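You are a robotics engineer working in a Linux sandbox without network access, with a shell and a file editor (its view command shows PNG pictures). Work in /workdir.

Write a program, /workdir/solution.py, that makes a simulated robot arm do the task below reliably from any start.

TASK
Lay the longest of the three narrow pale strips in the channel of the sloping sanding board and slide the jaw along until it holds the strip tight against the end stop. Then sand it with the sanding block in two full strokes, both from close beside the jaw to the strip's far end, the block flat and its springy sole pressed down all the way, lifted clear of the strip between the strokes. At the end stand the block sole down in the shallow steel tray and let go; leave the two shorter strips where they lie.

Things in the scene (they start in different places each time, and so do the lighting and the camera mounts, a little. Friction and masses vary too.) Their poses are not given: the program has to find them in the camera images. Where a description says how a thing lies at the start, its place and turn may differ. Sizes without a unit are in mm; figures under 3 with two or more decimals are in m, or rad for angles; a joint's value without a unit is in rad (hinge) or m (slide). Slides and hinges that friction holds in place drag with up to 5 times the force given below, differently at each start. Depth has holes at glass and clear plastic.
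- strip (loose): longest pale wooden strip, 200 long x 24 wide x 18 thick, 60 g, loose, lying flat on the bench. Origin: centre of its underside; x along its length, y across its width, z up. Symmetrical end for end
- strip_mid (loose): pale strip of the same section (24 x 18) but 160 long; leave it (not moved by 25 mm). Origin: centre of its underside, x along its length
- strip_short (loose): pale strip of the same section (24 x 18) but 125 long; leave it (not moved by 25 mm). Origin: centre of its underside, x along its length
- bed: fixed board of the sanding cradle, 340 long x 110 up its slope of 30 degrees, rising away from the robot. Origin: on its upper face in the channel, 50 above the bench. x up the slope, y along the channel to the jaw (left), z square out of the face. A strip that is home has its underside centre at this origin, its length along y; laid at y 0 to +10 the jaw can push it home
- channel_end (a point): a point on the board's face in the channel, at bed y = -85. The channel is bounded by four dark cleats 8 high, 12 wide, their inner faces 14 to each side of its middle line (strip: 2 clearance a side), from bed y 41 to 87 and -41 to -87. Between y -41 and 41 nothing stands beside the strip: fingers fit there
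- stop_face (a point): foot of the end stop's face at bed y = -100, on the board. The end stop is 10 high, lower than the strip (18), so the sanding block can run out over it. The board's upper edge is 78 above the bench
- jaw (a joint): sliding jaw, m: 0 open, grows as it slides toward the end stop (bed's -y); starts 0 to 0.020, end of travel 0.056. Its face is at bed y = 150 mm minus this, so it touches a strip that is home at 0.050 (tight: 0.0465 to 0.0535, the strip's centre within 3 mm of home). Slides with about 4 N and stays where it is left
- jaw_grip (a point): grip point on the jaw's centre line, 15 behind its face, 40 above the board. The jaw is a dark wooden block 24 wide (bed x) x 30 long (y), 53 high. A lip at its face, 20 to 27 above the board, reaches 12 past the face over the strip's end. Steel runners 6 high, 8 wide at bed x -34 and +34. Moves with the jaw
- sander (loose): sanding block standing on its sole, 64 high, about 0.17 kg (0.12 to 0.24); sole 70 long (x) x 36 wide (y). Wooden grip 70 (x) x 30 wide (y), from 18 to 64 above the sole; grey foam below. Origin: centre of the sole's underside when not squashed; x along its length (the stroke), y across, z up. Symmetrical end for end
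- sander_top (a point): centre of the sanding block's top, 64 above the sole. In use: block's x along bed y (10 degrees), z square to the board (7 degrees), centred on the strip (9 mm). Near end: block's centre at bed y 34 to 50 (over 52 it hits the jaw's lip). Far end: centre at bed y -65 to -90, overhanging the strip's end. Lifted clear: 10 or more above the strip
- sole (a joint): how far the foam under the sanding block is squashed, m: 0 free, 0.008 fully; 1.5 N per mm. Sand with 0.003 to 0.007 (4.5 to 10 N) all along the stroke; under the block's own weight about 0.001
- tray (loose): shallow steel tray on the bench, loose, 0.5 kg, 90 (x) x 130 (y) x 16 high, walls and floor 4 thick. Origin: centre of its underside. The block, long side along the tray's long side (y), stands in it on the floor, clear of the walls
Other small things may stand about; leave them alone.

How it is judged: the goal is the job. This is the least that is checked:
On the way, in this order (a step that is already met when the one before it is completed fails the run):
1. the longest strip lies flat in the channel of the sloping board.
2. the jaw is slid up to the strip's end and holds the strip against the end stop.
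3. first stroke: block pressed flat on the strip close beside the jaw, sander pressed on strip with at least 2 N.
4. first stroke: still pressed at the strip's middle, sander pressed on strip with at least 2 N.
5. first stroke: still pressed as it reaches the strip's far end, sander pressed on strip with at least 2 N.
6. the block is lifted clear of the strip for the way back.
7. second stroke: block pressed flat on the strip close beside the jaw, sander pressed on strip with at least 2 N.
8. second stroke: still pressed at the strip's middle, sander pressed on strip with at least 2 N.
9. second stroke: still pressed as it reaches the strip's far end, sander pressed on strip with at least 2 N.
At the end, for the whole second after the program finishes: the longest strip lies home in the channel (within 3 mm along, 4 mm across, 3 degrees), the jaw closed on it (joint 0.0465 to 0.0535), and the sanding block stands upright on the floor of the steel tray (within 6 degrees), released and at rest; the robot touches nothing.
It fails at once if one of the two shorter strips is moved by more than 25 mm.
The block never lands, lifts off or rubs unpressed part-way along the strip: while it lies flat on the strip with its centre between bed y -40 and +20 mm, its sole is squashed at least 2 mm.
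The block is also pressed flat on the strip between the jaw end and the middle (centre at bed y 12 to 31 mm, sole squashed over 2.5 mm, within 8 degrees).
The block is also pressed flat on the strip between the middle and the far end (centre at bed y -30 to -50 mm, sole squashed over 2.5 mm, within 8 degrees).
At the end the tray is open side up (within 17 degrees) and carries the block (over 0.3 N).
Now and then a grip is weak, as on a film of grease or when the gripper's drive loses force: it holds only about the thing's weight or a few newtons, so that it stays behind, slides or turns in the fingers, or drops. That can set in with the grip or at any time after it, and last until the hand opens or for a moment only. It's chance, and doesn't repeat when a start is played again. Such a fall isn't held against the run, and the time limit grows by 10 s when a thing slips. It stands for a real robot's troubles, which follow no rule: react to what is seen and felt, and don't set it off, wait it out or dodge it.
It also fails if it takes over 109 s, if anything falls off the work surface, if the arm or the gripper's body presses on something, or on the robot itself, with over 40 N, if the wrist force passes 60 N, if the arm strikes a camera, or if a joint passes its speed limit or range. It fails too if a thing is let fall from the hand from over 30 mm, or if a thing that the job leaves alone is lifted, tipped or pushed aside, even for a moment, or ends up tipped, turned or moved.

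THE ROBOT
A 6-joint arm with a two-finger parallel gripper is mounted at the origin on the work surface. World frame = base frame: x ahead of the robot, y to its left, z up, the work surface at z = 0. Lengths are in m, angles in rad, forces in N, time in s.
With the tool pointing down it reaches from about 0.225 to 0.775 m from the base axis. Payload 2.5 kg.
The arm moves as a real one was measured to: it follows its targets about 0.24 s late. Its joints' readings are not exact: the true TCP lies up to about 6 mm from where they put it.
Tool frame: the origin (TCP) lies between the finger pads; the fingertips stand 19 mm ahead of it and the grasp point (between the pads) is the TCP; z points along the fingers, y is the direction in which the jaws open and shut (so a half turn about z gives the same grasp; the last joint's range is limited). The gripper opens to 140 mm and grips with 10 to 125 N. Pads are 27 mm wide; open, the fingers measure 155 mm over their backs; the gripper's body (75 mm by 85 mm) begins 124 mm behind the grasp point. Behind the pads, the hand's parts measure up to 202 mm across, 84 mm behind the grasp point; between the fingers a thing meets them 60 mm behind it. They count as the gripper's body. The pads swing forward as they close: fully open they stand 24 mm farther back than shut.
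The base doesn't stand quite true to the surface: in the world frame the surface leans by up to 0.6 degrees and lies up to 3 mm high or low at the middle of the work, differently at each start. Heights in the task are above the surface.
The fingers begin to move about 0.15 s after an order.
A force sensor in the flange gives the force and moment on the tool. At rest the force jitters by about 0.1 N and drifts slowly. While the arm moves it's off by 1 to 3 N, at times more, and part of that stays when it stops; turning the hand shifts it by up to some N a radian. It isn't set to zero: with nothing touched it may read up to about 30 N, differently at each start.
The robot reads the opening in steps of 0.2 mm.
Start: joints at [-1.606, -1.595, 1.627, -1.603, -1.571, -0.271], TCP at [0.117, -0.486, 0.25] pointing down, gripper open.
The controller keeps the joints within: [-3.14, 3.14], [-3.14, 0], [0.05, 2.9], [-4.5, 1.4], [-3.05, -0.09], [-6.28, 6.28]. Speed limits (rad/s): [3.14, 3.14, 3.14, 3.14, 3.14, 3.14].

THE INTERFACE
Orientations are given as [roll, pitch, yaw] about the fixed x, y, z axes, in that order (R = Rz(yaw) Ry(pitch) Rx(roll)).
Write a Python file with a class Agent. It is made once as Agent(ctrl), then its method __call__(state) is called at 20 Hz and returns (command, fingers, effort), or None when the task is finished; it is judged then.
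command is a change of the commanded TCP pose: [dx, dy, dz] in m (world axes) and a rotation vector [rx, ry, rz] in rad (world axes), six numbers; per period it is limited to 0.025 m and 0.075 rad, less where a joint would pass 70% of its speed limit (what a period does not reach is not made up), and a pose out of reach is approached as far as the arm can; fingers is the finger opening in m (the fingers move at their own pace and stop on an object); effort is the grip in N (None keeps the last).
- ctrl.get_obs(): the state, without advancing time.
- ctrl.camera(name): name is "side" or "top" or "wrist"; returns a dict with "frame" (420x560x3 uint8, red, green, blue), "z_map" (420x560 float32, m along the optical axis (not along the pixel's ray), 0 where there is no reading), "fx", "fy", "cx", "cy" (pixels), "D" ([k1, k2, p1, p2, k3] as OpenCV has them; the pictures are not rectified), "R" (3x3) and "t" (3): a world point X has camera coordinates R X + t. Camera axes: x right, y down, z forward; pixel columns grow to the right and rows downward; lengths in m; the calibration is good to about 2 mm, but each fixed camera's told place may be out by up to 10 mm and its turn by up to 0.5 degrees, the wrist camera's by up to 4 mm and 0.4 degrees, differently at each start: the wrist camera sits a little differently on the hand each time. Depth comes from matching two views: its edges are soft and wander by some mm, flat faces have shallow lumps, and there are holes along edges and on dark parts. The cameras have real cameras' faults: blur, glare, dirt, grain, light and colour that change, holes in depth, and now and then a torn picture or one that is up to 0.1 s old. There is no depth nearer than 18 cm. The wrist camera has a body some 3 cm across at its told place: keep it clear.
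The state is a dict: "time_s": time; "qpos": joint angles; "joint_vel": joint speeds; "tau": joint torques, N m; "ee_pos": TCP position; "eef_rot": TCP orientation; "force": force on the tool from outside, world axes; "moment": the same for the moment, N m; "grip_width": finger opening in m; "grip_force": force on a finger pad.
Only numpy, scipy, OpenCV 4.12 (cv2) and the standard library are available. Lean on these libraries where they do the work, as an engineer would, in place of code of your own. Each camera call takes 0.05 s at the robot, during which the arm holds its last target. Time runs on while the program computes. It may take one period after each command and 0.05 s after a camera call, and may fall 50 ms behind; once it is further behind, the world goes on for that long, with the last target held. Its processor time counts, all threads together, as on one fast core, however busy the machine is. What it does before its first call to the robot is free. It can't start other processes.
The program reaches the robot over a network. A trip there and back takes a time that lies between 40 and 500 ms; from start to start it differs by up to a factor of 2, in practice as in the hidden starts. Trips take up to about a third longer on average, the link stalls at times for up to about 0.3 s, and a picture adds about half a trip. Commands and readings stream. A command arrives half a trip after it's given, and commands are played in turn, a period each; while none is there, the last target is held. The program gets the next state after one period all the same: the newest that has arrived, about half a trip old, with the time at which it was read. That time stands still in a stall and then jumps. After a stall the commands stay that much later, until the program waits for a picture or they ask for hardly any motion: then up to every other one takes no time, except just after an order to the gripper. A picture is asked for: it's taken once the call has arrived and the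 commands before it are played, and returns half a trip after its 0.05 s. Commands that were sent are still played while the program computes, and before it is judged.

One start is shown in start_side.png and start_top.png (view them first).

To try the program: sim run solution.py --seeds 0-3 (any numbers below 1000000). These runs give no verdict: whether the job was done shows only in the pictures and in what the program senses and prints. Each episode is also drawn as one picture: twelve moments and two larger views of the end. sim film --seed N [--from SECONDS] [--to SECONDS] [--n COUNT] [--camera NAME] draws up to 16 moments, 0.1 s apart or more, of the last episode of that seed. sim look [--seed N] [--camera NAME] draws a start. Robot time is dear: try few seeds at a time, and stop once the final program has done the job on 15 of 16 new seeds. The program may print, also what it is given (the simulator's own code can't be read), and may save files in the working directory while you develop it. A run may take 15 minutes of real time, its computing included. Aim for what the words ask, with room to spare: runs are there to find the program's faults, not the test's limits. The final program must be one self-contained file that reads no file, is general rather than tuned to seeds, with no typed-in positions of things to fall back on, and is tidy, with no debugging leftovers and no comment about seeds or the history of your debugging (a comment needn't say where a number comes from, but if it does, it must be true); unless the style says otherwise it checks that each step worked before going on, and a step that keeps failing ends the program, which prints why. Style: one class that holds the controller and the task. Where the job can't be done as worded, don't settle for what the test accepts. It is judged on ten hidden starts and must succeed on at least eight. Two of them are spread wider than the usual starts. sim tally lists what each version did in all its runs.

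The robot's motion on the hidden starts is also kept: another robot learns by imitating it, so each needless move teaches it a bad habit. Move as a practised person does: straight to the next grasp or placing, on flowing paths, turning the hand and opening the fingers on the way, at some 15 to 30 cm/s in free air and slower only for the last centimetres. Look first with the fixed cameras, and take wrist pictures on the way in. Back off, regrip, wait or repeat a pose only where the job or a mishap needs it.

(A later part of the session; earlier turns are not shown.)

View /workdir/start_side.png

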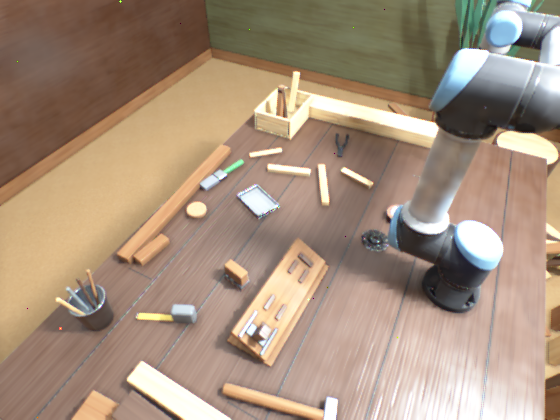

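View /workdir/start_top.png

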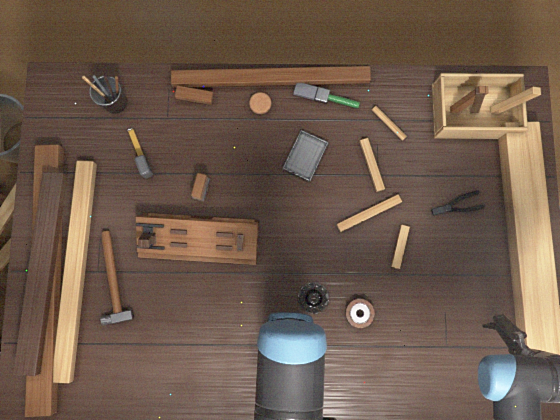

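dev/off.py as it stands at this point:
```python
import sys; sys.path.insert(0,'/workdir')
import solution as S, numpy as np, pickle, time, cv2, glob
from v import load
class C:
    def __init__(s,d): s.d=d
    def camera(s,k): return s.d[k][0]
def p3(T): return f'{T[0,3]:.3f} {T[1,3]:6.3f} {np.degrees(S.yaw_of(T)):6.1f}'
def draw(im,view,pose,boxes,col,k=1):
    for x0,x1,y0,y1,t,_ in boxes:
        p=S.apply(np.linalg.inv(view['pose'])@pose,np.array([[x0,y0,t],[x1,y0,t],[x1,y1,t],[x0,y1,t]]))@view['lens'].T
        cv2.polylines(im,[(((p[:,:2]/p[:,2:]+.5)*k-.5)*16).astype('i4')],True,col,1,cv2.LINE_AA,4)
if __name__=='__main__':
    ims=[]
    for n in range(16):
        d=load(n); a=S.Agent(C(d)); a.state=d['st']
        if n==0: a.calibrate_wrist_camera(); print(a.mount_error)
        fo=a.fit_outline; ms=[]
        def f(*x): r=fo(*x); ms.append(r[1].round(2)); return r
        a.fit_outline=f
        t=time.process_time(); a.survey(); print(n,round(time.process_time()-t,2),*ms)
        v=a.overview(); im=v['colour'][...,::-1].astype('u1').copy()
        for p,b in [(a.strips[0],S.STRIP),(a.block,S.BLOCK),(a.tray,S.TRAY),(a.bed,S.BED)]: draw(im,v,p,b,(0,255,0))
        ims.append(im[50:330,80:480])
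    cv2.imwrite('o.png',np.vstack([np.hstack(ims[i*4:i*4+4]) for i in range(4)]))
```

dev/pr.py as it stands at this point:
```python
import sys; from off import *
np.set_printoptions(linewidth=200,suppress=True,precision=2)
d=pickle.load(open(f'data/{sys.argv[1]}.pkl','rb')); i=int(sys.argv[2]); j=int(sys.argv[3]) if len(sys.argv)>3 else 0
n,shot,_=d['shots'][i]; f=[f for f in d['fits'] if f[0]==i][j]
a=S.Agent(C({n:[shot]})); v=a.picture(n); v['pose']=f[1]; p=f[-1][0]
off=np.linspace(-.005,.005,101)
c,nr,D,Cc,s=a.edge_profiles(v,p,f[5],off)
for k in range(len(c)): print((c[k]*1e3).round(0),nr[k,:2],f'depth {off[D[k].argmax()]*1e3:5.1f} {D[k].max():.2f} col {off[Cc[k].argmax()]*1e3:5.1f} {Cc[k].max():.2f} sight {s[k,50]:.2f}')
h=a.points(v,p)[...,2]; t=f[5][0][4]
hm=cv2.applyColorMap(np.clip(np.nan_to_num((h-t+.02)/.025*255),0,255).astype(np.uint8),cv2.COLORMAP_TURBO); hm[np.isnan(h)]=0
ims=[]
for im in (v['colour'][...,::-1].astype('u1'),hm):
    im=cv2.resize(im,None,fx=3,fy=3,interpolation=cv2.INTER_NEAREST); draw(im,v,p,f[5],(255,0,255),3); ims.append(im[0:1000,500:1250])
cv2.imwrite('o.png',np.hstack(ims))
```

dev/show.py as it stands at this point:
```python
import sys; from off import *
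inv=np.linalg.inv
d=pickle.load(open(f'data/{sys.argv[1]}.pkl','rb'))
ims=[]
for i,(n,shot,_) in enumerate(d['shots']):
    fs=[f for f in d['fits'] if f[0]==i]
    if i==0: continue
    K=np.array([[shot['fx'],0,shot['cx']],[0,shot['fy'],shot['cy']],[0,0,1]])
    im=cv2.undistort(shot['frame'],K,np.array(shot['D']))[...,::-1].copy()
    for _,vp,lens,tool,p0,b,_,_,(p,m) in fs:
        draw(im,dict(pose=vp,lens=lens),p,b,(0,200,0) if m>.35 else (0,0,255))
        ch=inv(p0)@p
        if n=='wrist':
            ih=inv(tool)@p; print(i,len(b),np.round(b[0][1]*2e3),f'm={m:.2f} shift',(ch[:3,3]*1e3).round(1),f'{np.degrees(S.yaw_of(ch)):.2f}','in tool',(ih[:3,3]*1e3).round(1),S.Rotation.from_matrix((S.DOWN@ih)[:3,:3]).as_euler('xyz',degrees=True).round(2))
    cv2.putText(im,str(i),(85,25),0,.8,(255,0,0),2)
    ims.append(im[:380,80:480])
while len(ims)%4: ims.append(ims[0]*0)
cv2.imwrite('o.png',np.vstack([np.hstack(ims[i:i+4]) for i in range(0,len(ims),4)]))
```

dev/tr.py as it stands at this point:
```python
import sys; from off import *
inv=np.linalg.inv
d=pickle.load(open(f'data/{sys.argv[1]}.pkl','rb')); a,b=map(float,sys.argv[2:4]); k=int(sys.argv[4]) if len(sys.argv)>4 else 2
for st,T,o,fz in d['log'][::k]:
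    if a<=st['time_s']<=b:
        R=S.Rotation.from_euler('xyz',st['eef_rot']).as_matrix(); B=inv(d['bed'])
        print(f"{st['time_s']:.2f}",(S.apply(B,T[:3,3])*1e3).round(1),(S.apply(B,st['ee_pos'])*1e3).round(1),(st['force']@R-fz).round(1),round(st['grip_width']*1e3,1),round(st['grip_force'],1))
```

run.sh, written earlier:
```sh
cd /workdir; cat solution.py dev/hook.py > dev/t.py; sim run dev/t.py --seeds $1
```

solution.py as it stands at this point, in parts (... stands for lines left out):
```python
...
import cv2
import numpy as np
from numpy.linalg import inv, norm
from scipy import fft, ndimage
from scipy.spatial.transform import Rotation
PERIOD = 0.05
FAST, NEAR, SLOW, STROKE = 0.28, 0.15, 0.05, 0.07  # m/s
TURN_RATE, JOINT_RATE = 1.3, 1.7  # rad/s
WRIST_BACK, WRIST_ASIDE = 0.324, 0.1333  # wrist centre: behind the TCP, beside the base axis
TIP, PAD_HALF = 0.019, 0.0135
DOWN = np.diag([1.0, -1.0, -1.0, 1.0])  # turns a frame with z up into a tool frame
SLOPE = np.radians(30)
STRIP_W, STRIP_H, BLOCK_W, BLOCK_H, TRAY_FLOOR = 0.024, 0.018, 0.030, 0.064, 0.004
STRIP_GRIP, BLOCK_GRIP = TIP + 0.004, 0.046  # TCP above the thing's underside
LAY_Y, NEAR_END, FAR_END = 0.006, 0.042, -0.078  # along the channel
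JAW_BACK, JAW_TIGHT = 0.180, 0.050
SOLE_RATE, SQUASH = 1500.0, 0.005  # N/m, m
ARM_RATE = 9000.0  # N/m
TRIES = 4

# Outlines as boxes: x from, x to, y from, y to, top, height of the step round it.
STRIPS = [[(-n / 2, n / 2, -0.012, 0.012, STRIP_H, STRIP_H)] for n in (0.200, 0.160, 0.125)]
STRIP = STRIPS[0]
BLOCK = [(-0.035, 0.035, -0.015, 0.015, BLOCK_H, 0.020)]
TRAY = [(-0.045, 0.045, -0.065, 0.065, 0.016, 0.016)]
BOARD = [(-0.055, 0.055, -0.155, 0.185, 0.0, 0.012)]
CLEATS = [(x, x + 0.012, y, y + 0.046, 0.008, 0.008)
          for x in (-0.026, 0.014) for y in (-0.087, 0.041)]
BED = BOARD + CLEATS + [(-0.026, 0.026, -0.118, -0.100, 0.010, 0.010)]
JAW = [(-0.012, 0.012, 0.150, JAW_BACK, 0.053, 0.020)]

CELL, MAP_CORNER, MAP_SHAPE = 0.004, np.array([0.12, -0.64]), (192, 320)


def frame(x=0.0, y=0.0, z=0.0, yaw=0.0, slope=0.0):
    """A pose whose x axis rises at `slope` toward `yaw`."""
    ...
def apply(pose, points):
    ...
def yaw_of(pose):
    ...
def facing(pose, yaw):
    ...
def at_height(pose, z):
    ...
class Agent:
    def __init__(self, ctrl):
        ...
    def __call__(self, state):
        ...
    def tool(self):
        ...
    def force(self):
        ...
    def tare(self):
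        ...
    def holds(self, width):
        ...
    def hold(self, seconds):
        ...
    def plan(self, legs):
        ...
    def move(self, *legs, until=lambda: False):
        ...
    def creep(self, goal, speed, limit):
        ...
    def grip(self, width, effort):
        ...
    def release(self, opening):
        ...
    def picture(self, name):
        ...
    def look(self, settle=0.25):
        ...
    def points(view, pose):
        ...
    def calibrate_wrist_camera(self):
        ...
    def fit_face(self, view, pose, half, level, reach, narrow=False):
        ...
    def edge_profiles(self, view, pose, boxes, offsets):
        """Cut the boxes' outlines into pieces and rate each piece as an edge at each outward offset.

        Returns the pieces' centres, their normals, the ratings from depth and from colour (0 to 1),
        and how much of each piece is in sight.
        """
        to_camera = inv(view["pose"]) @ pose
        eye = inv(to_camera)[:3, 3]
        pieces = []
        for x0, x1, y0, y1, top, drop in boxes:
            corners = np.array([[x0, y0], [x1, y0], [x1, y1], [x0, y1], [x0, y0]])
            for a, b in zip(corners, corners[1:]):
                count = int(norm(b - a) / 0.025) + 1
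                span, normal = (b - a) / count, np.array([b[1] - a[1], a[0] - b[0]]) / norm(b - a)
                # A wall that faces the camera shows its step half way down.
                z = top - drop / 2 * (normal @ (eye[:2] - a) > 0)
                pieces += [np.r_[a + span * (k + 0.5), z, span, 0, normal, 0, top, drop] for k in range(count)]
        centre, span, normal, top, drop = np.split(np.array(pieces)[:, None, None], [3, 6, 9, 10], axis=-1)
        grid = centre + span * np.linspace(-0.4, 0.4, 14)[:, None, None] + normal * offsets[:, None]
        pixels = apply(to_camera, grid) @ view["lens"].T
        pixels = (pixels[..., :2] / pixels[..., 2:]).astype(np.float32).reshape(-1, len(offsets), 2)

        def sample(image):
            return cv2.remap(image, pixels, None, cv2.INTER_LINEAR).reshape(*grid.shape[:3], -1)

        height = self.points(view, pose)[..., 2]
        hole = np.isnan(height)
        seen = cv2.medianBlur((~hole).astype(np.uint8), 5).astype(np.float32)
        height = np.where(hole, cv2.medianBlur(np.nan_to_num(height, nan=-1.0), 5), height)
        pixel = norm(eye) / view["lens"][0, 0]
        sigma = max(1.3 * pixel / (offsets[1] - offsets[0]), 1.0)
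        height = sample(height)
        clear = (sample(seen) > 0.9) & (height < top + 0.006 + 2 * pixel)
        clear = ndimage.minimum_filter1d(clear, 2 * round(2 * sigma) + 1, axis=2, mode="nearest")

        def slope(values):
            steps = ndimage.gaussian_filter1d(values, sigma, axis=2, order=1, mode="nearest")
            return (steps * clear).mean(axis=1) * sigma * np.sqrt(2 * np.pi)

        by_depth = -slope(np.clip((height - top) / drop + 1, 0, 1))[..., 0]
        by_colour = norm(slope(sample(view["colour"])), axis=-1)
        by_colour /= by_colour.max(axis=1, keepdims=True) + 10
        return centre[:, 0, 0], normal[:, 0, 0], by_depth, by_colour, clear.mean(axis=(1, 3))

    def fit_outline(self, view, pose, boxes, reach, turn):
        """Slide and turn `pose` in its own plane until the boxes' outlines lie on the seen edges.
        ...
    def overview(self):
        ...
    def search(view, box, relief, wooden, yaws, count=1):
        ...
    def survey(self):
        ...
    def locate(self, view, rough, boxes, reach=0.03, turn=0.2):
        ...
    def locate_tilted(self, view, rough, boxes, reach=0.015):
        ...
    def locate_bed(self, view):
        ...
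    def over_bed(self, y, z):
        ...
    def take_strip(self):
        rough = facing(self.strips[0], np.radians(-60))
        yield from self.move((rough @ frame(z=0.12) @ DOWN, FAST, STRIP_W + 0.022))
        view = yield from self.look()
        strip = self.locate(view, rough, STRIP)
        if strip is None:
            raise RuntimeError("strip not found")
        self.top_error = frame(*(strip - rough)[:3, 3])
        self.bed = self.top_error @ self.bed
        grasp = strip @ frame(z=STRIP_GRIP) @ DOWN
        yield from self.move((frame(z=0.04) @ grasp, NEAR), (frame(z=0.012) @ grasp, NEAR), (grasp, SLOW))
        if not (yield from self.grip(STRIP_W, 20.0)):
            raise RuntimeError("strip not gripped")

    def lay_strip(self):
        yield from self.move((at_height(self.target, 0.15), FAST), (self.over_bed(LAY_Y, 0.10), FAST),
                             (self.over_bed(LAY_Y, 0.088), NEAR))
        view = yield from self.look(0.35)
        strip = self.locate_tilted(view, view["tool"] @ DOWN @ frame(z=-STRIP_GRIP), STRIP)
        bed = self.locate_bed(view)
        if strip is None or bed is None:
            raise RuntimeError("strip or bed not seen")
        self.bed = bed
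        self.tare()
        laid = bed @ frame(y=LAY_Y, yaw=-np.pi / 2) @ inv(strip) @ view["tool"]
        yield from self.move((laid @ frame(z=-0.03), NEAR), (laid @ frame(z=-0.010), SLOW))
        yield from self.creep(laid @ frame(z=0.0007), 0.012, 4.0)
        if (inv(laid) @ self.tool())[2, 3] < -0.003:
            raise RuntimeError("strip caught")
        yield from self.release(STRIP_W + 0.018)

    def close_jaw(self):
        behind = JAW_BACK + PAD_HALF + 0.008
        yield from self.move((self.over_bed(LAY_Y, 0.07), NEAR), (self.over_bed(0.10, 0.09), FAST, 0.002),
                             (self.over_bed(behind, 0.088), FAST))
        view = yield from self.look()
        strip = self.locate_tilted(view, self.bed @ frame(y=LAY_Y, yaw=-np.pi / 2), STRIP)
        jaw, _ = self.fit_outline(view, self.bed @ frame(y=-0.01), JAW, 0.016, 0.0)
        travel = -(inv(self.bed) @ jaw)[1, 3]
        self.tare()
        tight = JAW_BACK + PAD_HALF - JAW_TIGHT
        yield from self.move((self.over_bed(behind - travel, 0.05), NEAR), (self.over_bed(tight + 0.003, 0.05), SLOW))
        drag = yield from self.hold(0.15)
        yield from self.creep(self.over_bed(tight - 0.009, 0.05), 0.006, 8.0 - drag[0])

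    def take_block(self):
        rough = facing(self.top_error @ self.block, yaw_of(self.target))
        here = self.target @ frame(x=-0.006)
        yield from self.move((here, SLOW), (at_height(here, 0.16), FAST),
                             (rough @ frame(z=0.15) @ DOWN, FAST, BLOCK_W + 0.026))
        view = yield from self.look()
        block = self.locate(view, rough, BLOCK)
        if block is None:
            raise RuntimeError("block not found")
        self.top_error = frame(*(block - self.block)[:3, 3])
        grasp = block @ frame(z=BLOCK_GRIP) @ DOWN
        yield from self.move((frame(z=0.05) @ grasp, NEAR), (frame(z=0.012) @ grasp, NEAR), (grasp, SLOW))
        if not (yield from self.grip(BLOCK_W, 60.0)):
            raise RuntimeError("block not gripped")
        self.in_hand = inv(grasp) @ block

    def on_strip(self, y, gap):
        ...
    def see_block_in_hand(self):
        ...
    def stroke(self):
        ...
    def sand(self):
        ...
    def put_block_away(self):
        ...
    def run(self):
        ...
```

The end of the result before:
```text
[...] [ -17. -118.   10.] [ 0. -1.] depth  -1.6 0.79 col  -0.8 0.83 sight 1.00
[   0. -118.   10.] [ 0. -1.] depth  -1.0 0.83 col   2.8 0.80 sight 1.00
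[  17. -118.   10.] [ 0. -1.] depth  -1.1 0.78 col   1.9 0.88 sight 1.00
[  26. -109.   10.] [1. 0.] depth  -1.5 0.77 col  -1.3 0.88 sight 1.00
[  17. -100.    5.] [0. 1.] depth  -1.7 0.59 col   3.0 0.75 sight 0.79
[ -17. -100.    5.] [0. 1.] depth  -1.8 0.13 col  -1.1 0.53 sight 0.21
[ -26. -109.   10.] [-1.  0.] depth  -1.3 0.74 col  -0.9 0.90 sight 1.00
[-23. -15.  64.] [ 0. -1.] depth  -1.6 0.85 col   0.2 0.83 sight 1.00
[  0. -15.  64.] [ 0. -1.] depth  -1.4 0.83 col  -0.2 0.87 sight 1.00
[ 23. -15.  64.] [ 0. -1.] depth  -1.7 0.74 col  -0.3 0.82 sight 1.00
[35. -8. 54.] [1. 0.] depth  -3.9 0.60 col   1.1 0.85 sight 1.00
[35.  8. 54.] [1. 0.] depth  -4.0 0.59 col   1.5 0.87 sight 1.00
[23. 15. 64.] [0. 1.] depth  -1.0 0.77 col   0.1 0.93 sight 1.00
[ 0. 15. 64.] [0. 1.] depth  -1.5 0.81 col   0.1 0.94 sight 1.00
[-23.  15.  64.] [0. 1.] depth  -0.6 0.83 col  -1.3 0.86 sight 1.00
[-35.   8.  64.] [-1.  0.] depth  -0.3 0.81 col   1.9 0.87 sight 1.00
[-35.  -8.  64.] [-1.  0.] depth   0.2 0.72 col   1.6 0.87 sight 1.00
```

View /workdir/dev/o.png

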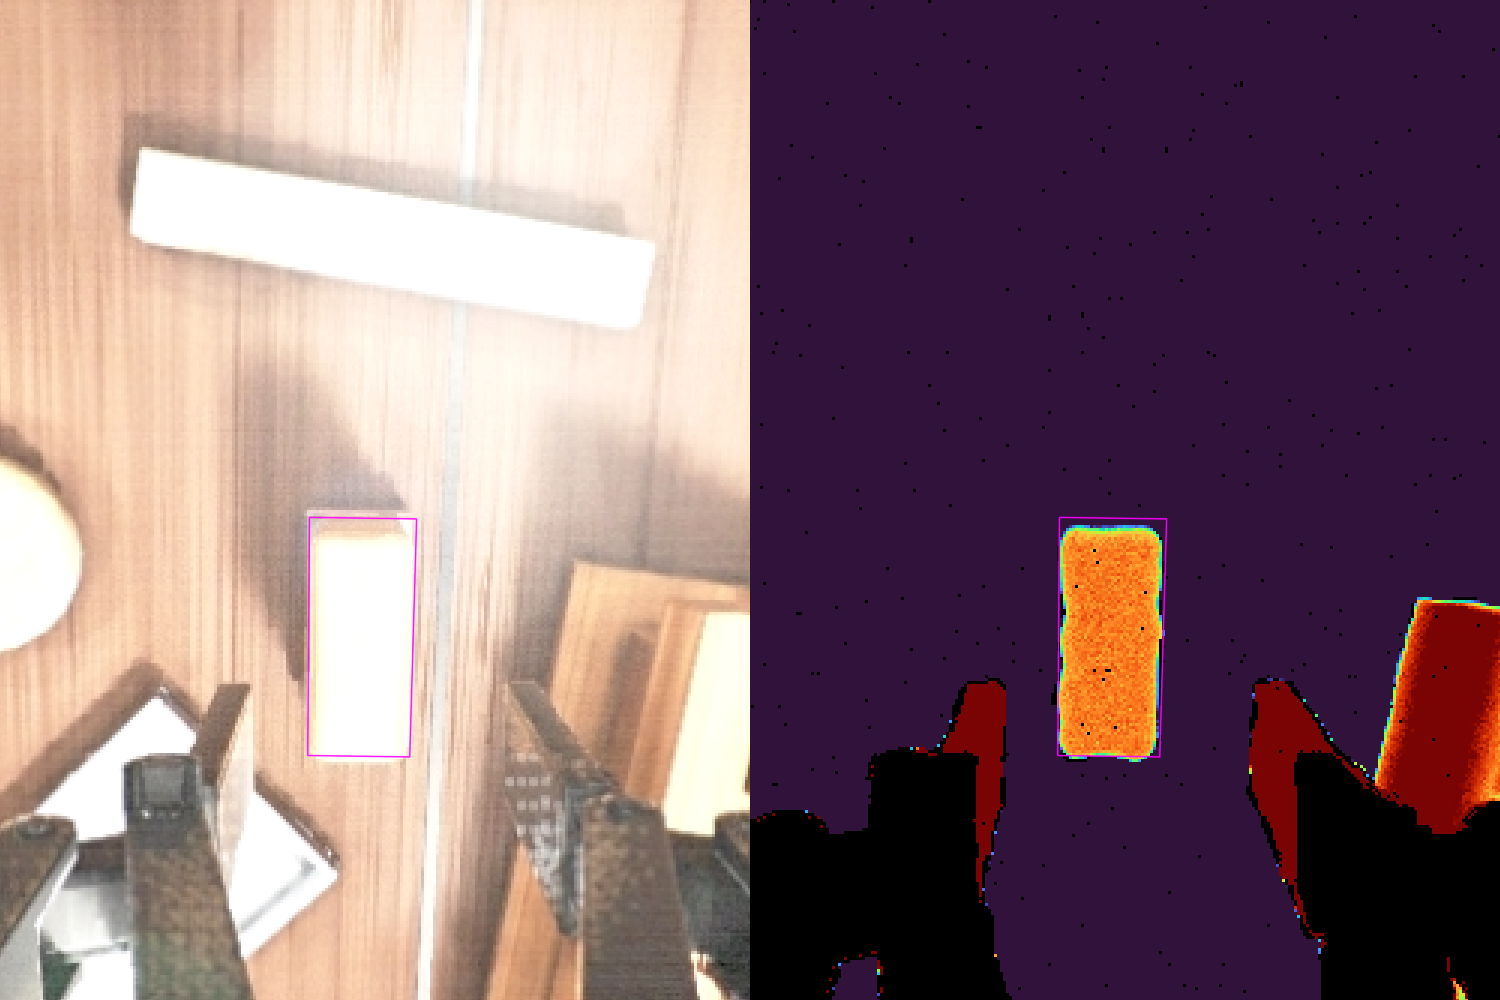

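```bash
cd /workdir; python3 - <<'E'
s=open('solution.py').read()
s=s.replace('''        by_depth = -slope(np.clip((height - top) / drop + 1, 0, 1))[..., 0]
''','''        by_depth = -slope(np.maximum(height, top - 0.15))[..., 0]
        by_depth /= np.maximum(ndimage.maximum_filter1d(abs(by_depth), 2 * round(4 * sigma) + 1), drop[:, 0, 0])
''')
s=s.replace("BLOCK_H, 0.020)]","BLOCK_H, 0.050)]").replace("(-0.026, 0.026, -0.118, -0.100","(-0.025, 0.025, -0.116, -0.100").replace("0.053, 0.020)]","0.053, 0.026)]")
s=s.replace("laid @ frame(z=0.0007)","laid @ frame(z=-0.0006)").replace("self.grip(STRIP_W, 20.0)","self.grip(STRIP_W, 15.0)")
a=s.index("        yield from self.move((self.over_bed(behind - travel"); b=s.index("    def take_block")
s=s[:a]+'''        yield from self.move((self.over_bed(behind - travel + 0.004, 0.05), NEAR), (self.over_bed(tight + 0.006, 0.05), SLOW),
                             (self.over_bed(tight - 0.004, 0.05), 0.025))
        drag = self.force()
        yield from self.hold(0.5)
        yield from self.creep(self.over_bed(tight - 0.009, 0.05), 0.005, 6.0 - drag[0])

'''+s[b:]
s=s.replace('''        here = self.target @ frame(x=-0.006)
        yield from self.move((here, SLOW), (at_height(here, 0.16), FAST),''','''        here = self.target @ frame(x=-0.016)
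        yield from self.move((here, SLOW), (here @ frame(z=-0.06), FAST),''')
open('solution.py','w').write(s)
E
cd dev; OMP_NUM_THREADS=1 python3 off.py;  python3 pr.py r92828 3 1 | grep -v 'sight 0.[0-5]'; python3 pr.py r92828 5; sed -i '1a import numpy as np; np.set_printoptions(suppress=True,linewidth=200)' off.py; bash run.sh 1-1
```

```text
[-1.41557563e-03 -7.71693885e-06 -4.54980394e-03]
0 0.29 0.53 -0.04 0.01 0.15 0.58 0.27 0.46
1 0.28 0.59 0.09 0.14 -0.05 0.59 0.15 0.47
2 0.27 0.55 -0.1 -0.01 -0.05 0.57 0.28 0.57
3 0.27 0.06 0.61 -0.07 0.02 0.58 0.15 0.47
4 0.27 0.46 -0.01 -0.17 -0.01 0.62 0.27 0.55
5 0.27 0.62 -0.02 0.1 0.03 0.69 0.32 0.51
6 0.29 0.6 -0.03 0.07 0.02 0.51 0.31 0.54
7 0.29 0.53 0.09 0.04 0.1 0.65 0.16 0.59
8 0.3 0.52 -0.06 0.07 0.11 0.51 0.29 0.58
9 0.29 0.61 0.17 0.02 0.22 0.56 0.24 0.59
10 0.28 0.64 0.03 0.02 -0.08 0.51 0.19 0.49
11 0.3 0.6 0.13 0.11 0.03 0.55 0.23 0.55
12 0.29 0.62 0.01 -0.07 0.01 0.56 0.33 0.49
13 0.28 0.52 -0.06 -0.03 0.03 0.71 0.29 0.55
14 0.27 0.5 -0.04 -0.15 0.08 0.58 0.17 0.51
15 0.27 0.59 0.08 -0.09 -0.08 0.57 0.3 0.42
[ -44. -155.    0.] [ 0. -1.] depth   0.3 1.00 col   0.1 0.94 sight 1.00
[ -22. -155.    0.] [ 0. -1.] depth   0.0 1.00 col   0.1 0.92 sight 1.00
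[  -0. -155.    0.] [ 0. -1.] depth   0.5 1.00 col   0.4 0.93 sight 1.00
[  22. -155.    0.] [ 0. -1.] depth   0.0 1.00 col   0.2 0.94 sight 1.00
[  44. -155.    0.] [ 0. -1.] depth   0.1 1.00 col   0.2 0.91 sight 1.00
[  55. -143.    0.] [1. 0.] depth  -0.6 1.00 col  -0.6 0.91 sight 1.00
[  55. -119.    0.] [1. 0.] depth  -0.6 1.00 col  -0.4 0.91 sight 1.00
[ 55. -94.   0.] [1. 0.] depth  -1.3 1.00 col  -0.6 0.93 sight 1.00
[ 55. -70.   0.] [1. 0.] depth  -1.1 1.00 col  -0.4 0.91 sight 1.00
[ 55. -46.   0.] [1. 0.] depth  -1.0 1.00 col  -0.5 0.91 sight 1.00
[ 55. -21.   0.] [1. 0.] depth  -0.9 1.00 col  -0.4 0.89 sight 1.00
[55.  3.  0.] [1. 0.] depth  -1.2 1.00 col  -0.4 0.88 sight 1.00
[55. 27.  0.] [1. 0.] depth  -0.6 1.00 col  -0.3 0.89 sight 1.00
[-55.  27.   0.] [-1.  0.] depth  -0.3 0.89 col  -0.8 0.78 sight 1.00
[-55.   3.   0.] [-1.  0.] depth  -0.3 0.86 col  -0.6 0.78 sight 1.00
[-55. -21.   0.] [-1.  0.] depth  -1.1 0.90 col  -0.7 0.80 sight 1.00
[-55. -46.   0.] [-1.  0.] depth  -0.8 0.92 col  -0.7 0.83 sight 1.00
[-55. -70.   0.] [-1.  0.] depth  -0.7 0.95 col  -0.8 0.83 sight 1.00
[-55. -94.   0.] [-1.  0.] depth  -0.8 0.96 col  -0.5 0.86 sight 1.00
[ -55. -119.    0.] [-1.  0.] depth   0.4 0.92 col  -0.8 0.92 sight 1.00
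[ -55. -143.    0.] [-1.  0.] depth   0.0 1.00 col  -0.8 0.92 sight 1.00
[-26. -52.   8.] [-1.  0.] depth  -0.3 0.76 col  -0.1 0.90 sight 1.00
[-26. -76.   8.] [-1.  0.] depth  -0.1 0.84 col   0.3 0.78 sight 1.00
[-20.  87.   8.] [0. 1.] depth  -1.3 0.46 col  -1.6 0.53 sight 0.71
[ 20. -87.   8.] [ 0. -1.] depth   0.4 0.78 col   4.0 0.75 sight 1.00
[ 26. -76.   8.] [1. 0.] depth  -0.5 0.80 col  -0.3 0.87 sight 1.00
[ 26. -52.   8.] [1. 0.] depth  -0.3 0.83 col   0.0 0.82 sight 1.00
[ 20. -41.   8.] [0. 1.] depth  -1.3 0.82 col  -1.9 0.73 sight 1.00
[ 14. -76.   4.] [-1.  0.] depth  -0.6 0.33 col  -0.7 0.83 sight 0.71
[ -17. -118.   10.] [ 0. -1.] depth  -1.6 0.80 col  -0.8 0.83 sight 1.00
[   0. -118.   10.] [ 0. -1.] depth  -1.0 0.85 col   2.8 0.80 sight 1.00
[  17. -118.   10.] [ 0. -1.] depth  -1.1 0.81 col   1.9 0.88 sight 1.00
[  26. -109.   10.] [1. 0.] depth  -1.5 0.78 col  -1.3 0.88 sight 1.00
[  17. -100.    5.] [0. 1.] depth  -1.7 0.60 col   3.0 0.75 sight 0.79
[ -26. -109.   10.] [-1.  0.] depth  -1.4 0.76 col  -0.9 0.90 sight 1.00
[-23. -15.  64.] [ 0. -1.] depth  -0.7 1.00 col   0.2 0.83 sight 1.00
[  0. -15.  64.] [ 0. -1.] depth  -0.6 1.00 col  -0.2 0.87 sight 1.00
[ 23. -15.  64.] [ 0. -1.] depth  -0.7 1.00 col  -0.3 0.82 sight 1.00
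[35. -8. 54.] [1. 0.] depth  -1.8 1.00 col   1.1 0.85 sight 1.00
[35.  8. 54.] [1. 0.] depth  -2.0 1.00 col   1.5 0.87 sight 1.00
[23. 15. 64.] [0. 1.] depth  -0.1 1.00 col   0.1 0.93 sight 1.00
[ 0. 15. 64.] [0. 1.] depth  -0.4 1.00 col   0.1 0.94 sight 1.00
[-23.  15.  64.] [0. 1.] depth   0.3 1.00 col  -1.3 0.86 sight 1.00
[-35.   8.  64.] [-1.  0.] depth   0.5 1.00 col   1.9 0.87 sight 1.00
[-35.  -8.  64.] [-1.  0.] depth   1.3 1.00 col   1.6 0.87 sight 1.00
seed 1: ran (35.63 s, 0.24 s of it while the program computed)
  peaks (forces smoothed over 0.04 s; joint_speed as a share of its limit): {'wrist_N': 21.15, 'joint_speed': 0.55}
  printed:
    Stopped: block not seen in hand
    r74374 mount [-0.8 -3.7 -3.5] take_strip@0.0 lay_strip@5.3 close_jaw@11.0 take_block@15.4 sand@20.3 stroke@22.6 stroke@27.6 put_block_away@31.7
seed 1 drawn, picture: /workdir/pics/film_19_1.png
1 run
```

```bash
cd /workdir/dev; python3 show.py r74374; python3 tr.py r74374 9.5 16; python3 tr.py r74374 23.5 36
```

View /workdir/dev/o.png

```text
2 1 200.0 m=0.77 shift [  6.2 -15.    0. ] 0.85 in tool [ 10.   11.5 118.7] [-0.31  0.28  1.62]
3 1 200.0 m=1.00 shift [-0.2 -0.  -0. ] 0.13 in tool [-0.2  0.  23.5] [0.   0.3  0.13]
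3 6 110.0 m=0.59 shift [1.7 4.6 0. ] 0.89 in tool [ 0.8 -1.8 83.2] [ 0.19 -0.17 90.69]
4 1 200.0 m=0.63 shift [-1.4  0.2  0. ] -0.03 in tool [189.8   0.1  88. ] [ 0.02  0.15 -0.05]
4 1 24.0 m=0.77 shift [ 2.5 -1.8  0. ] 0.00 in tool [209.1  -2.3  88. ] [-0.   -0.02 89.99]
5 1 70.0 m=0.62 shift [4.1 4.7 0. ] 0.85 in tool [  9.5  -2.8 150.8] [-0.53  0.14  1.53]
6 1 70.0 m=0.42 shift [ 1.4  0.6 -0. ] -0.67 in tool [ 1.4 -0.6 48.3] [-0.    0.03 -0.67]
7 1 70.0 m=0.41 shift [-0.3  0.2  0. ] -0.19 in tool [ 1.  -0.8 48.3] [-0.    0.06 -0.86]
8 1 70.0 m=0.30 shift [2.3 0.3 0. ] -1.27 in tool [ 3.3 -1.1 48.5] [-0.    0.1  -2.13]
9.53 [ 0.   5.9 31.4] [-0.1  5.9 35.3] [-0.1  0.5 -0.3] 23.0 16.2
9.65 [ 0.   5.9 30.2] [-0.1  5.9 34.2] [ 0.1 -0.3 -0.6] 23.0 16.2
9.75 [ 0.   5.9 29. ] [-0.1  5.9 33.6] [-0.3 -0.2 -1.4] 23.0 16.2
9.85 [ 0.   5.9 27.8] [-0.1  5.9 32.7] [ 0.1  0.8 -1.1] 23.0 16.2
9.94 [ 0.   5.9 26.8] [-0.1  5.9 31.8] [ 0.1  1.3 -0.4] 23.0 16.2
10.04 [ 0.   5.9 25.7] [-0.1  5.9 30.7] [ 0.8  0.1 -0.3] 23.0 16.2
10.14 [-0.   5.9 24.5] [-0.1  5.9 29.5] [ 0.8 -0.4 -0.5] 23.0 16.2
10.25 [-0.   5.9 24.1] [-0.1  5.9 28.4] [0.6 0.3 0.1] 23.0 16.2
10.34 [-0.   5.9 24.1] [-0.1  5.9 27.3] [ 0.4 -0.1 -0. ] 23.0 16.2
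10.44 [-0.   5.9 24.1] [-0.1  5.9 26.2] [ 0.2 -0.6 -0.8] 23.0 16.2
10.54 [-0.   5.9 24.1] [-0.1  5.9 25.2] [-0.2  0.3 -0.1] 23.0 16.2
10.65 [-0.   5.9 24.1] [-0.1  5.9 24.6] [-0.2 -0.  -0.1] 23.0 16.2
10.75 [-0.   5.9 24.1] [-0.1  5.9 24.3] [ 0.1 -0.2  0.2] 23.0 16.2
10.85 [-0.   5.9 24.1] [-0.1  5.9 24.2] [-0.  -0.1  0. ] 23.0 16.2
10.94 [-0.   5.9 24.1] [-0.1  5.9 24.2] [ 0.1 -0.3 -0.1] 23.0 16.2
11.04 [-0.   5.9 25.2] [-0.   5.9 24.2] [ 0.3 -0.4 -0.2] 40.4 0.0
11.14 [-0.   5.9 30.6] [ 0.   5.9 24.2] [ 0.  -0.8 -0. ] 42.0 0.0
11.24 [-0.   5.9 40.2] [-0.   5.9 24.1] [-0.1 -0.3  0.1] 42.0 0.0
11.35 [-0.   7.7 53.6] [-0.1  5.9 24.4] [-0.  -0.8  0.6] 42.0 0.0
11.45 [-0.  17.  65.4] [-0.1  5.9 26.2] [ 0.7 -0.5  0.3] 42.0 0.0
11.55 [-0.  34.2 74.7] [-0.1  5.9 30.8] [-0.1 -0.4  0.2] 42.0 0.0
11.65 [ 0.  59.2 81.3] [ 0.   6.3 38.8] [1.5 0.  0.5] 42.0 0.0
11.75 [-0.  86.7 85.8] [ 0.2  9.5 49.1] [0.5 0.1 0.2] 42.0 0.0
11.85 [ -0.  114.4  88.4] [ 0.4 17.8 59.5] [ 1.5 -0.2 -1.4] 34.1 0.0
11.95 [ -0.  142.3  89.2] [ 0.6 32.3 68.6] [ 1.6 -0.6 -0.5] 9.3 0.0
12.05 [ -0.  168.7  88.6] [ 1.  52.5 76. ] [ 1.4 -0.7 -0.4] 2.1 0.0
12.15 [ -0.  187.7  88.3] [ 1.3 76.4 81.4] [ 0.8 -0.1  0.1] 2.1 0.0
12.24 [ -0.  198.6  88.1] [  1.7 100.   84.8] [ 0.7 -0.5 -0.8] 2.1 0.0
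12.34 [ -0.  201.5  88. ] [  1.9 126.6  86.9] [ 0.9 -0.6  0.4] 2.1 0.0
12.45 [ -0.  201.5  88. ] [  1.8 153.6  87.8] [-0.6 -0.7 -0.1] 2.1 0.0
12.54 [ -0.  201.5  88. ] [  1.4 172.2  88. ] [-0.2  0.4 -0.7] 2.1 0.0
12.65 [ -0.  201.3  87. ] [  0.8 187.3  88. ] [0. 0. 0.] 2.1 0.0
13.03 [ -0.  200.2  81.7] [  0.  200.8  88. ] [1.5 0.2 0.2] 2.1 0.0
13.12 [ -0.  198.3  72.3] [  0.  201.2  88. ] [ 1.3 -0.2  0.6] 2.1 0.0
13.22 [ -0.  195.1  61.4] [  0.1 201.3  87.6] [1.4 0.3 0.4] 2.1 0.0
13.32 [ -0.  191.1  53.7] [  0.1 201.   85.5] [ 0.5 -0.3  0.8] 2.1 0.0
13.43 [ -0.  186.6  50.2] [  0.1 200.   80.4] [0.8 0.1 0.7] 2.1 0.0
13.53 [  0.  181.6  50. ] [  0.1 198.2  72.7] [0.9 0.4 1.5] 2.1 0.0
13.62 [  0.  176.6  50. ] [  0.1 195.3  64.3] [0.6 0.1 1.2] 2.1 0.0
13.72 [  0.  171.6  50. ] [  0.  191.6  57.7] [0.  1.1 1.5] 2.1 0.0
13.82 [  0.  166.6  50. ] [ -0.  187.3  53.6] [-0.   0.3  2. ] 2.1 0.0
13.93 [  0.  161.6  50. ] [ -0.  182.7  51.6] [0.1 0.9 1.4] 2.1 0.0
14.01 [  0.  156.6  50. ] [  0.1 179.7  51.1] [-12.1   1.1  -2.4] 2.1 6.2
14.12 [  0.  152.2  50. ] [  0.1 174.7  51. ] [-12.4   4.1 -10.3] 2.1 6.2
14.22 [  0.  148.5  50. ] [  0.1 169.9  50.9] [-12.3   3.6 -10.4] 2.1 6.2
14.32 [  0.  145.6  50. ] [  0.  165.5  50.8] [-12.1   5.1 -10.4] 2.1 6.2
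14.43 [  0.  143.1  50. ] [ -0.  160.4  50.8] [-12.1   4.5  -9.2] 2.1 6.2
14.53 [  0.  141.2  50. ] [ -0.  156.   50.7] [-12.6   5.4 -10.2] 2.1 6.2
14.62 [  0. 140.  50.] [ -0.1 152.3  50.7] [-12.5   4.7  -9.8] 2.1 6.1
14.72 [  0.  139.5  50. ] [ -0.1 149.1  50.7] [-11.6   4.7 -10.2] 2.1 6.1
14.82 [  0.  139.5  50. ] [ -0.  146.7  50.7] [-11.7   4.9 -10.5] 2.1 6.2
14.93 [  0.  139.5  50. ] [ -0.1 144.4  50.7] [-12.4   5.1 -10.5] 2.1 6.2
15.03 [  0.  139.5  50. ] [ -0.1 142.9  50.7] [-10.7   4.9 -10.4] 2.1 6.1
15.12 [  0.  139.5  50. ] [ -0.1 142.3  50.7] [-14.2   4.5  -8.9] 2.1 7.7
15.22 [  0.  139.5  50. ] [ -0.1 142.1  50.7] [-16.9   4.   -6.4] 2.1 9.0
15.32 [  0. 139.  50.] [ -0.1 142.1  50.8] [-18.    3.7  -5.3] 2.1 9.5
15.42 [  0.  140.4  50. ] [ -0.1 142.1  50.8] [-18.2   3.5  -5. ] 2.1 9.7
15.53 [  0.  142.2  50. ] [ -0.1 142.   50.8] [-18.6   3.6  -4.8] 2.1 9.8
15.62 [  0.  145.4  50. ] [ -0.1 142.   50.8] [-19.2   3.4  -4.1] 2.1 10.2
15.72 [  0.  149.9  51.2] [ -0.1 142.2  50.8] [-16.8   4.2  -6.4] 2.1 9.0
15.82 [  0.  153.4  59.6] [ -0.1 142.3  50.7] [-13.5   5.2  -8.7] 2.1 6.9
15.93 [  0.3 155.   75.2] [ -0.1 142.6  50.5] [-5.8  3.4 -4. ] 2.1 2.9
23.57 [-0.6 43.4 65.5] [-0.3 42.2 85.7] [-0.3  0.6 -1.1] 28.2 59.3
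23.67 [-0.6 43.4 63.2] [-0.4 42.5 81.7] [ 0.6  0.3 -1.2] 28.2 59.3
23.76 [-0.6 43.4 61.6] [-0.6 42.8 77. ] [ 0.6 -0.3 -0.6] 28.2 59.3
23.87 [-0.6 43.4 60.7] [-0.8 43.1 71.8] [-0.1  0.7 -0.7] 28.2 59.3
23.97 [-0.6 43.4 60.5] [-0.9 43.2 67.9] [-0.8 -0.7 -0.6] 28.2 59.3
24.07 [-0.6 43.4 60.5] [-0.9 43.3 65. ] [ 0.9  0.9 -2.4] 28.2 59.5
24.16 [-0.6 43.4 60.5] [-0.8 43.3 63.1] [ 0.6  0.8 -6.5] 28.2 59.8
24.27 [-0.6 43.4 60.5] [-0.8 43.4 61.7] [ 0.9  1.2 -8.2] 28.2 60.0
24.37 [-0.6 43.4 60.5] [-0.7 43.4 61.1] [ 0.6  1.2 -8.3] 28.2 60.1
24.47 [-0.6 43.4 60.5] [-0.7 43.4 60.8] [ 0.9  1.9 -9.3] 28.2 60.1
24.57 [-0.6 43.3 60.6] [-0.7 43.4 60.7] [ 0.9  1.8 -9.2] 28.2 60.2
24.67 [-0.6 41.6 60.9] [-0.7 43.4 60.6] [ 1.   1.3 -9.2] 28.2 60.2
24.77 [-0.6 38.  61.2] [-0.7 43.4 60.6] [ 1.1  1.4 -9.2] 28.2 60.2
24.87 [-0.6 32.3 61.5] [-0.7 43.4 60.6] [ 0.6  1.3 -9.3] 28.2 60.2
24.97 [-0.6 25.3 61.5] [-0.7 43.2 60.8] [-2.5  1.  -8.3] 28.2 60.1
25.07 [-0.6 18.3 61.5] [-0.5 41.7 61. ] [-1.9 -0.  -7.9] 28.2 60.2
25.17 [-0.6 11.3 61.5] [-0.5 38.5 61.3] [-2.3 -0.8 -8.4] 28.2 60.2
25.27 [-0.6  4.3 61.5] [-0.5 33.7 61.5] [-1.9 -0.4 -7.3] 28.2 60.1
25.36 [-0.6 -2.7 61.5] [-0.5 28.3 61.6] [-2.6  0.3 -6. ] 28.2 60.1
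25.46 [-0.6 -9.7 61.5] [-0.5 21.8 61.6] [-1.6  0.1 -6.8] 28.2 60.1
25.57 [ -0.6 -16.7  61.5] [-0.4 14.5 61.6] [-2.2 -0.1 -7.2] 28.2 60.1
25.67 [ -0.6 -23.7  61.5] [-0.4  7.5 61.6] [-1.9 -1.  -6.5] 28.2 60.1
25.77 [ -0.6 -30.7  61.5] [-0.4  0.6 61.6] [-2.5  0.4 -7.1] 28.2 60.1
25.86 [ -0.6 -37.7  61.5] [-0.4 -5.8 61.6] [-2.1  0.1 -6.7] 28.2 60.1
25.97 [ -0.6 -44.7  61.5] [ -0.5 -13.4  61.6] [-1.5 -0.8 -6.8] 28.2 60.1
26.07 [ -0.6 -51.7  61.5] [ -0.5 -20.4  61.6] [-1.3 -0.3 -6.7] 28.2 60.1
26.17 [ -0.6 -58.7  61.5] [ -0.5 -27.4  61.6] [-2.6 -0.  -6.8] 28.2 60.1
26.27 [ -0.6 -65.7  61.5] [ -0.5 -34.4  61.6] [-0.8 -0.6 -6.7] 28.2 60.1
26.37 [ -0.6 -71.3  61.5] [ -0.5 -41.4  61.6] [-2.2  0.6 -6.9] 28.2 60.1
26.47 [ -0.6 -74.9  61.5] [ -0.4 -48.4  61.6] [-2.2  0.7 -5.9] 28.2 60.0
26.57 [ -0.6 -76.6  61.5] [ -0.5 -55.4  61.6] [-2.3  0.1 -6.4] 28.2 60.0
26.67 [ -0.6 -76.6  62.6] [ -0.5 -62.1  61.6] [-1.2 -0.1 -7. ] 28.2 60.0
26.75 [ -0.6 -76.6  67.9] [ -0.5 -66.9  61.6] [-0.9  1.1 -7.2] 28.2 60.0
26.80 [ -0.6 -74.5  76.5] [ -0.5 -69.2  61.6] [-0.8  0.1 -7.6] 28.2 60.0
26.97 [ -0.6 -64.4  85. ] [ -0.6 -74.2  61.8] [-1.4  0.9 -5.7] 28.2 60.0
27.07 [ -0.6 -46.3  90.3] [ -0.6 -75.5  62.9] [-1.  -0.4 -5. ] 28.2 59.9
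27.17 [ -0.6 -20.2  91.3] [ -0.8 -76.1  64.6] [ 0.1  0.  -1.9] 28.2 59.5
27.27 [-0.6  6.8 91.3] [ -1.  -75.8  68.7] [0.4 0.5 0.7] 28.2 59.3
27.37 [-0.6 27.  91.3] [ -0.9 -72.1  74.9] [ 1.3  0.5 -0.2] 28.2 59.3
27.46 [-0.6 39.2 91.3] [ -0.7 -63.9  80.8] [2.1 1.4 0.5] 28.2 59.3
27.57 [-0.6 43.4 91.3] [ -0.5 -47.2  86. ] [ 1.1  0.4 -1.1] 28.2 59.3
27.66 [-0.6 43.4 91.3] [ -0.2 -28.1  88.4] [ 2.   0.6 -0.2] 28.2 59.3
27.77 [-0.6 43.4 91.3] [-0.1 -4.2 89.8] [ 0.3  0.6 -0.5] 28.2 59.3
27.87 [-0.6 43.4 90.6] [-0.2 15.  90.4] [0. 0. 0.] 28.2 59.3
28.24 [-0.7 43.3 87. ] [-0.9 41.6 91.1] [ 1.  -1.2  0.4] 28.2 59.3
28.33 [-0.7 43.2 80.9] [-0.9 42.5 91.1] [ 1.8 -1.2  0.6] 28.2 59.3
28.44 [-0.8 43.1 73.9] [-0.9 43.  90.9] [ 1.9 -1.2 -0.2] 28.2 59.3
28.54 [-0.8 43.1 68.3] [-0.9 43.2 89.6] [ 1.9 -0.4 -0.4] 28.2 59.3
28.64 [-0.8 43.1 64.8] [-0.9 43.3 87.2] [ 1.4 -0.7 -0.5] 28.2 59.3
28.74 [-0.8 43.1 62.7] [-0.9 43.3 83.1] [ 0.6 -0.7 -0.6] 28.2 59.3
28.84 [-0.8 43.1 61.3] [-0.9 43.2 77.7] [ 0.1 -0.6 -0.5] 28.2 59.3
28.94 [-0.8 43.1 60.6] [-1.  43.1 72.4] [ 0.5 -1.1 -0.3] 28.2 59.3
29.04 [-0.8 43.1 60.5] [-1.1 43.1 68.1] [ 0.1 -1.3  0.1] 28.2 59.3
29.14 [-0.8 43.1 60.5] [-1.1 43.  65.1] [ 0.5 -0.8 -1.6] 28.2 59.4
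29.24 [-0.8 43.1 60.5] [-1.  43.1 63. ] [ 0.4  0.2 -5. ] 28.2 59.7
29.34 [-0.8 43.1 60.5] [-0.9 43.1 61.8] [ 1.5  1.2 -7.7] 28.2 60.0
29.44 [-0.8 43.1 60.5] [-0.9 43.1 61.2] [ 1.4  0.8 -8.1] 28.2 60.1
29.54 [-0.8 43.1 60.5] [-0.9 43.1 60.8] [ 1.5  0.1 -8.9] 28.2 60.1
29.64 [-0.8 42.3 60.8] [-0.9 43.1 60.7] [ 1.4  0.5 -9. ] 28.2 60.2
29.74 [-0.8 39.5 61. ] [-0.9 43.1 60.6] [ 1.6  0.6 -9.1] 28.2 60.2
29.84 [-0.8 34.8 61.3] [-0.8 43.1 60.6] [ 2.   0.6 -9.2] 28.2 60.2
29.94 [-0.8 28.1 61.4] [-0.9 43.  60.7] [-0.6  0.4 -9.1] 28.2 60.2
30.04 [-0.8 21.1 61.4] [-0.7 42.1 60.9] [-1.3 -0.8 -8.7] 28.2 60.2
30.13 [-0.8 14.1 61.4] [-0.7 39.8 61.1] [-2.2 -0.8 -7.2] 28.2 60.2
30.24 [-0.8  7.1 61.4] [-0.7 35.3 61.3] [-2.8 -1.  -7. ] 28.2 60.2
30.34 [-0.8  0.1 61.4] [-0.6 29.7 61.4] [-1.7 -1.2 -6.9] 28.2 60.1
30.43 [-0.8 -6.9 61.4] [-0.6 23.9 61.5] [-1.3 -1.9 -6.1] 28.2 60.1
30.54 [ -0.8 -13.9  61.4] [-0.6 16.7 61.5] [-0.9 -0.5 -6.7] 28.2 60.1
30.64 [ -0.8 -20.9  61.4] [-0.6  9.8 61.5] [-2.  -0.5 -7.3] 28.2 60.1
30.73 [ -0.8 -27.9  61.4] [-0.6  3.5 61.5] [-2.2 -0.7 -6.5] 28.2 60.1
30.84 [ -0.8 -34.9  61.4] [-0.6 -3.9 61.5] [-1.6 -1.3 -6.8] 28.2 60.1
30.94 [ -0.8 -41.9  61.4] [ -0.6 -10.7  61.5] [-1.5 -0.7 -6.4] 28.2 60.1
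31.04 [ -0.8 -48.9  61.4] [ -0.6 -17.6  61.5] [-1.2 -0.2 -6.7] 28.2 60.1
31.14 [ -0.8 -55.9  61.4] [ -0.6 -24.6  61.5] [-1.4 -0.2 -6.7] 28.2 60.1
31.24 [ -0.8 -62.9  61.4] [ -0.6 -31.6  61.5] [-0.9 -0.7 -7.2] 28.2 60.1
31.33 [ -0.8 -69.4  61.4] [ -0.6 -38.   61.5] [-1.5 -0.5 -6.5] 28.2 60.1
31.44 [ -0.8 -73.9  61.4] [ -0.6 -45.6  61.5] [-1.4 -0.8 -7.6] 28.2 60.1
31.54 [ -0.8 -76.4  61.4] [ -0.6 -52.6  61.5] [-1.3 -1.2 -6.4] 28.2 60.1
31.64 [ -0.8 -76.9  61.4] [ -0.6 -59.5  61.5] [-1.4 -0.8 -5.9] 28.2 60.1
31.74 [ -0.8 -76.9  64.6] [ -0.6 -65.7  61.5] [-0.6 -0.6 -7.3] 28.2 60.0
31.84 [ -0.8 -76.9  72.1] [ -0.6 -70.5  61.5] [-0.8 -1.1 -7.6] 28.2 60.0
31.94 [  0.9 -77.   85. ] [ -0.7 -73.6  61.5] [-2.  -0.7 -6. ] 28.2 60.0
32.04 [  7.3 -76.7 101. ] [ -0.8 -75.3  62.3] [-0.6 -1.6 -5. ] 28.2 60.0
32.13 [ 20.3 -75.  108.5] [ -1.  -76.2  64.9] [ 0.6 -0.3 -0.8] 28.2 59.4
32.24 [ 39.7 -71.9 107.3] [ -0.8 -76.7  71.7] [ 1.6 -0.8  0.9] 28.2 59.3
32.34 [ 62.4 -67.4  95.4] [  1.8 -76.8  82.3] [-0.1  0.6  0.1] 28.2 59.3
32.44 [ 85.8 -62.5  80.8] [  8.1 -76.4  93.2] [ 0.5  0.3 -0. ] 28.2 59.3
32.54 [109.2 -57.6  66.2] [ 19.3 -75.  100.8] [ 1.   0.4 -0.7] 28.2 59.3
32.64 [132.6 -52.7  51.6] [ 35.5 -72.6 102.2] [ 0.8 -0.2  0.4] 28.2 59.3
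32.73 [155.9 -47.8  37. ] [ 53.5 -69.6  97.6] [ 1.5  0.1 -0.7] 28.2 59.3
32.84 [179.3 -43.   22.4] [ 77.2 -65.2  87.1] [ 0.7 -1.1 -0.5] 28.2 59.3
32.93 [202.7 -38.1   7.8] [ 98.2 -61.   75.7] [ 0.  -1.7 -0.9] 28.2 59.3
33.03 [226.  -33.2  -6.8] [121.5 -56.2  61.9] [ 0.1 -1.3  0.9] 28.2 59.3
33.14 [242.6 -29.4 -21.1] [147.  -50.9  46.1] [-0.2 -2.   1.3] 28.2 59.3
33.24 [250.4 -26.9 -34.9] [170.7 -46.   31.3] [ 1.  -3.4  0.3] 28.2 59.3
33.33 [249.3 -25.8 -48.2] [192.4 -41.4  17.7] [ 1.3 -4.3  2.2] 28.2 59.3
33.44 [242.7 -25.8 -59.5] [216.2 -36.3   1.5] [ 0.4 -5.   1.6] 28.2 59.3
33.54 [238.3 -25.7 -67.2] [232.8 -32.3 -13.3] [-0.6 -5.4  1.8] 28.2 59.3
33.63 [236.1 -25.7 -71.1] [241.7 -29.6 -26.6] [ 1.5 -6.6  0.9] 28.2 59.3
33.74 [235.7 -25.7 -71.7] [244.3 -27.5 -41.3] [-0.3 -5.6  2.6] 28.2 59.3
33.83 [235.7 -25.7 -71.7] [242.9 -26.7 -51.1] [ 0.1 -6.8  2.5] 28.2 59.2
33.94 [235.7 -25.7 -71.7] [239.7 -26.1 -61.4] [ 0.4 -5.4  3.3] 28.2 59.2
```

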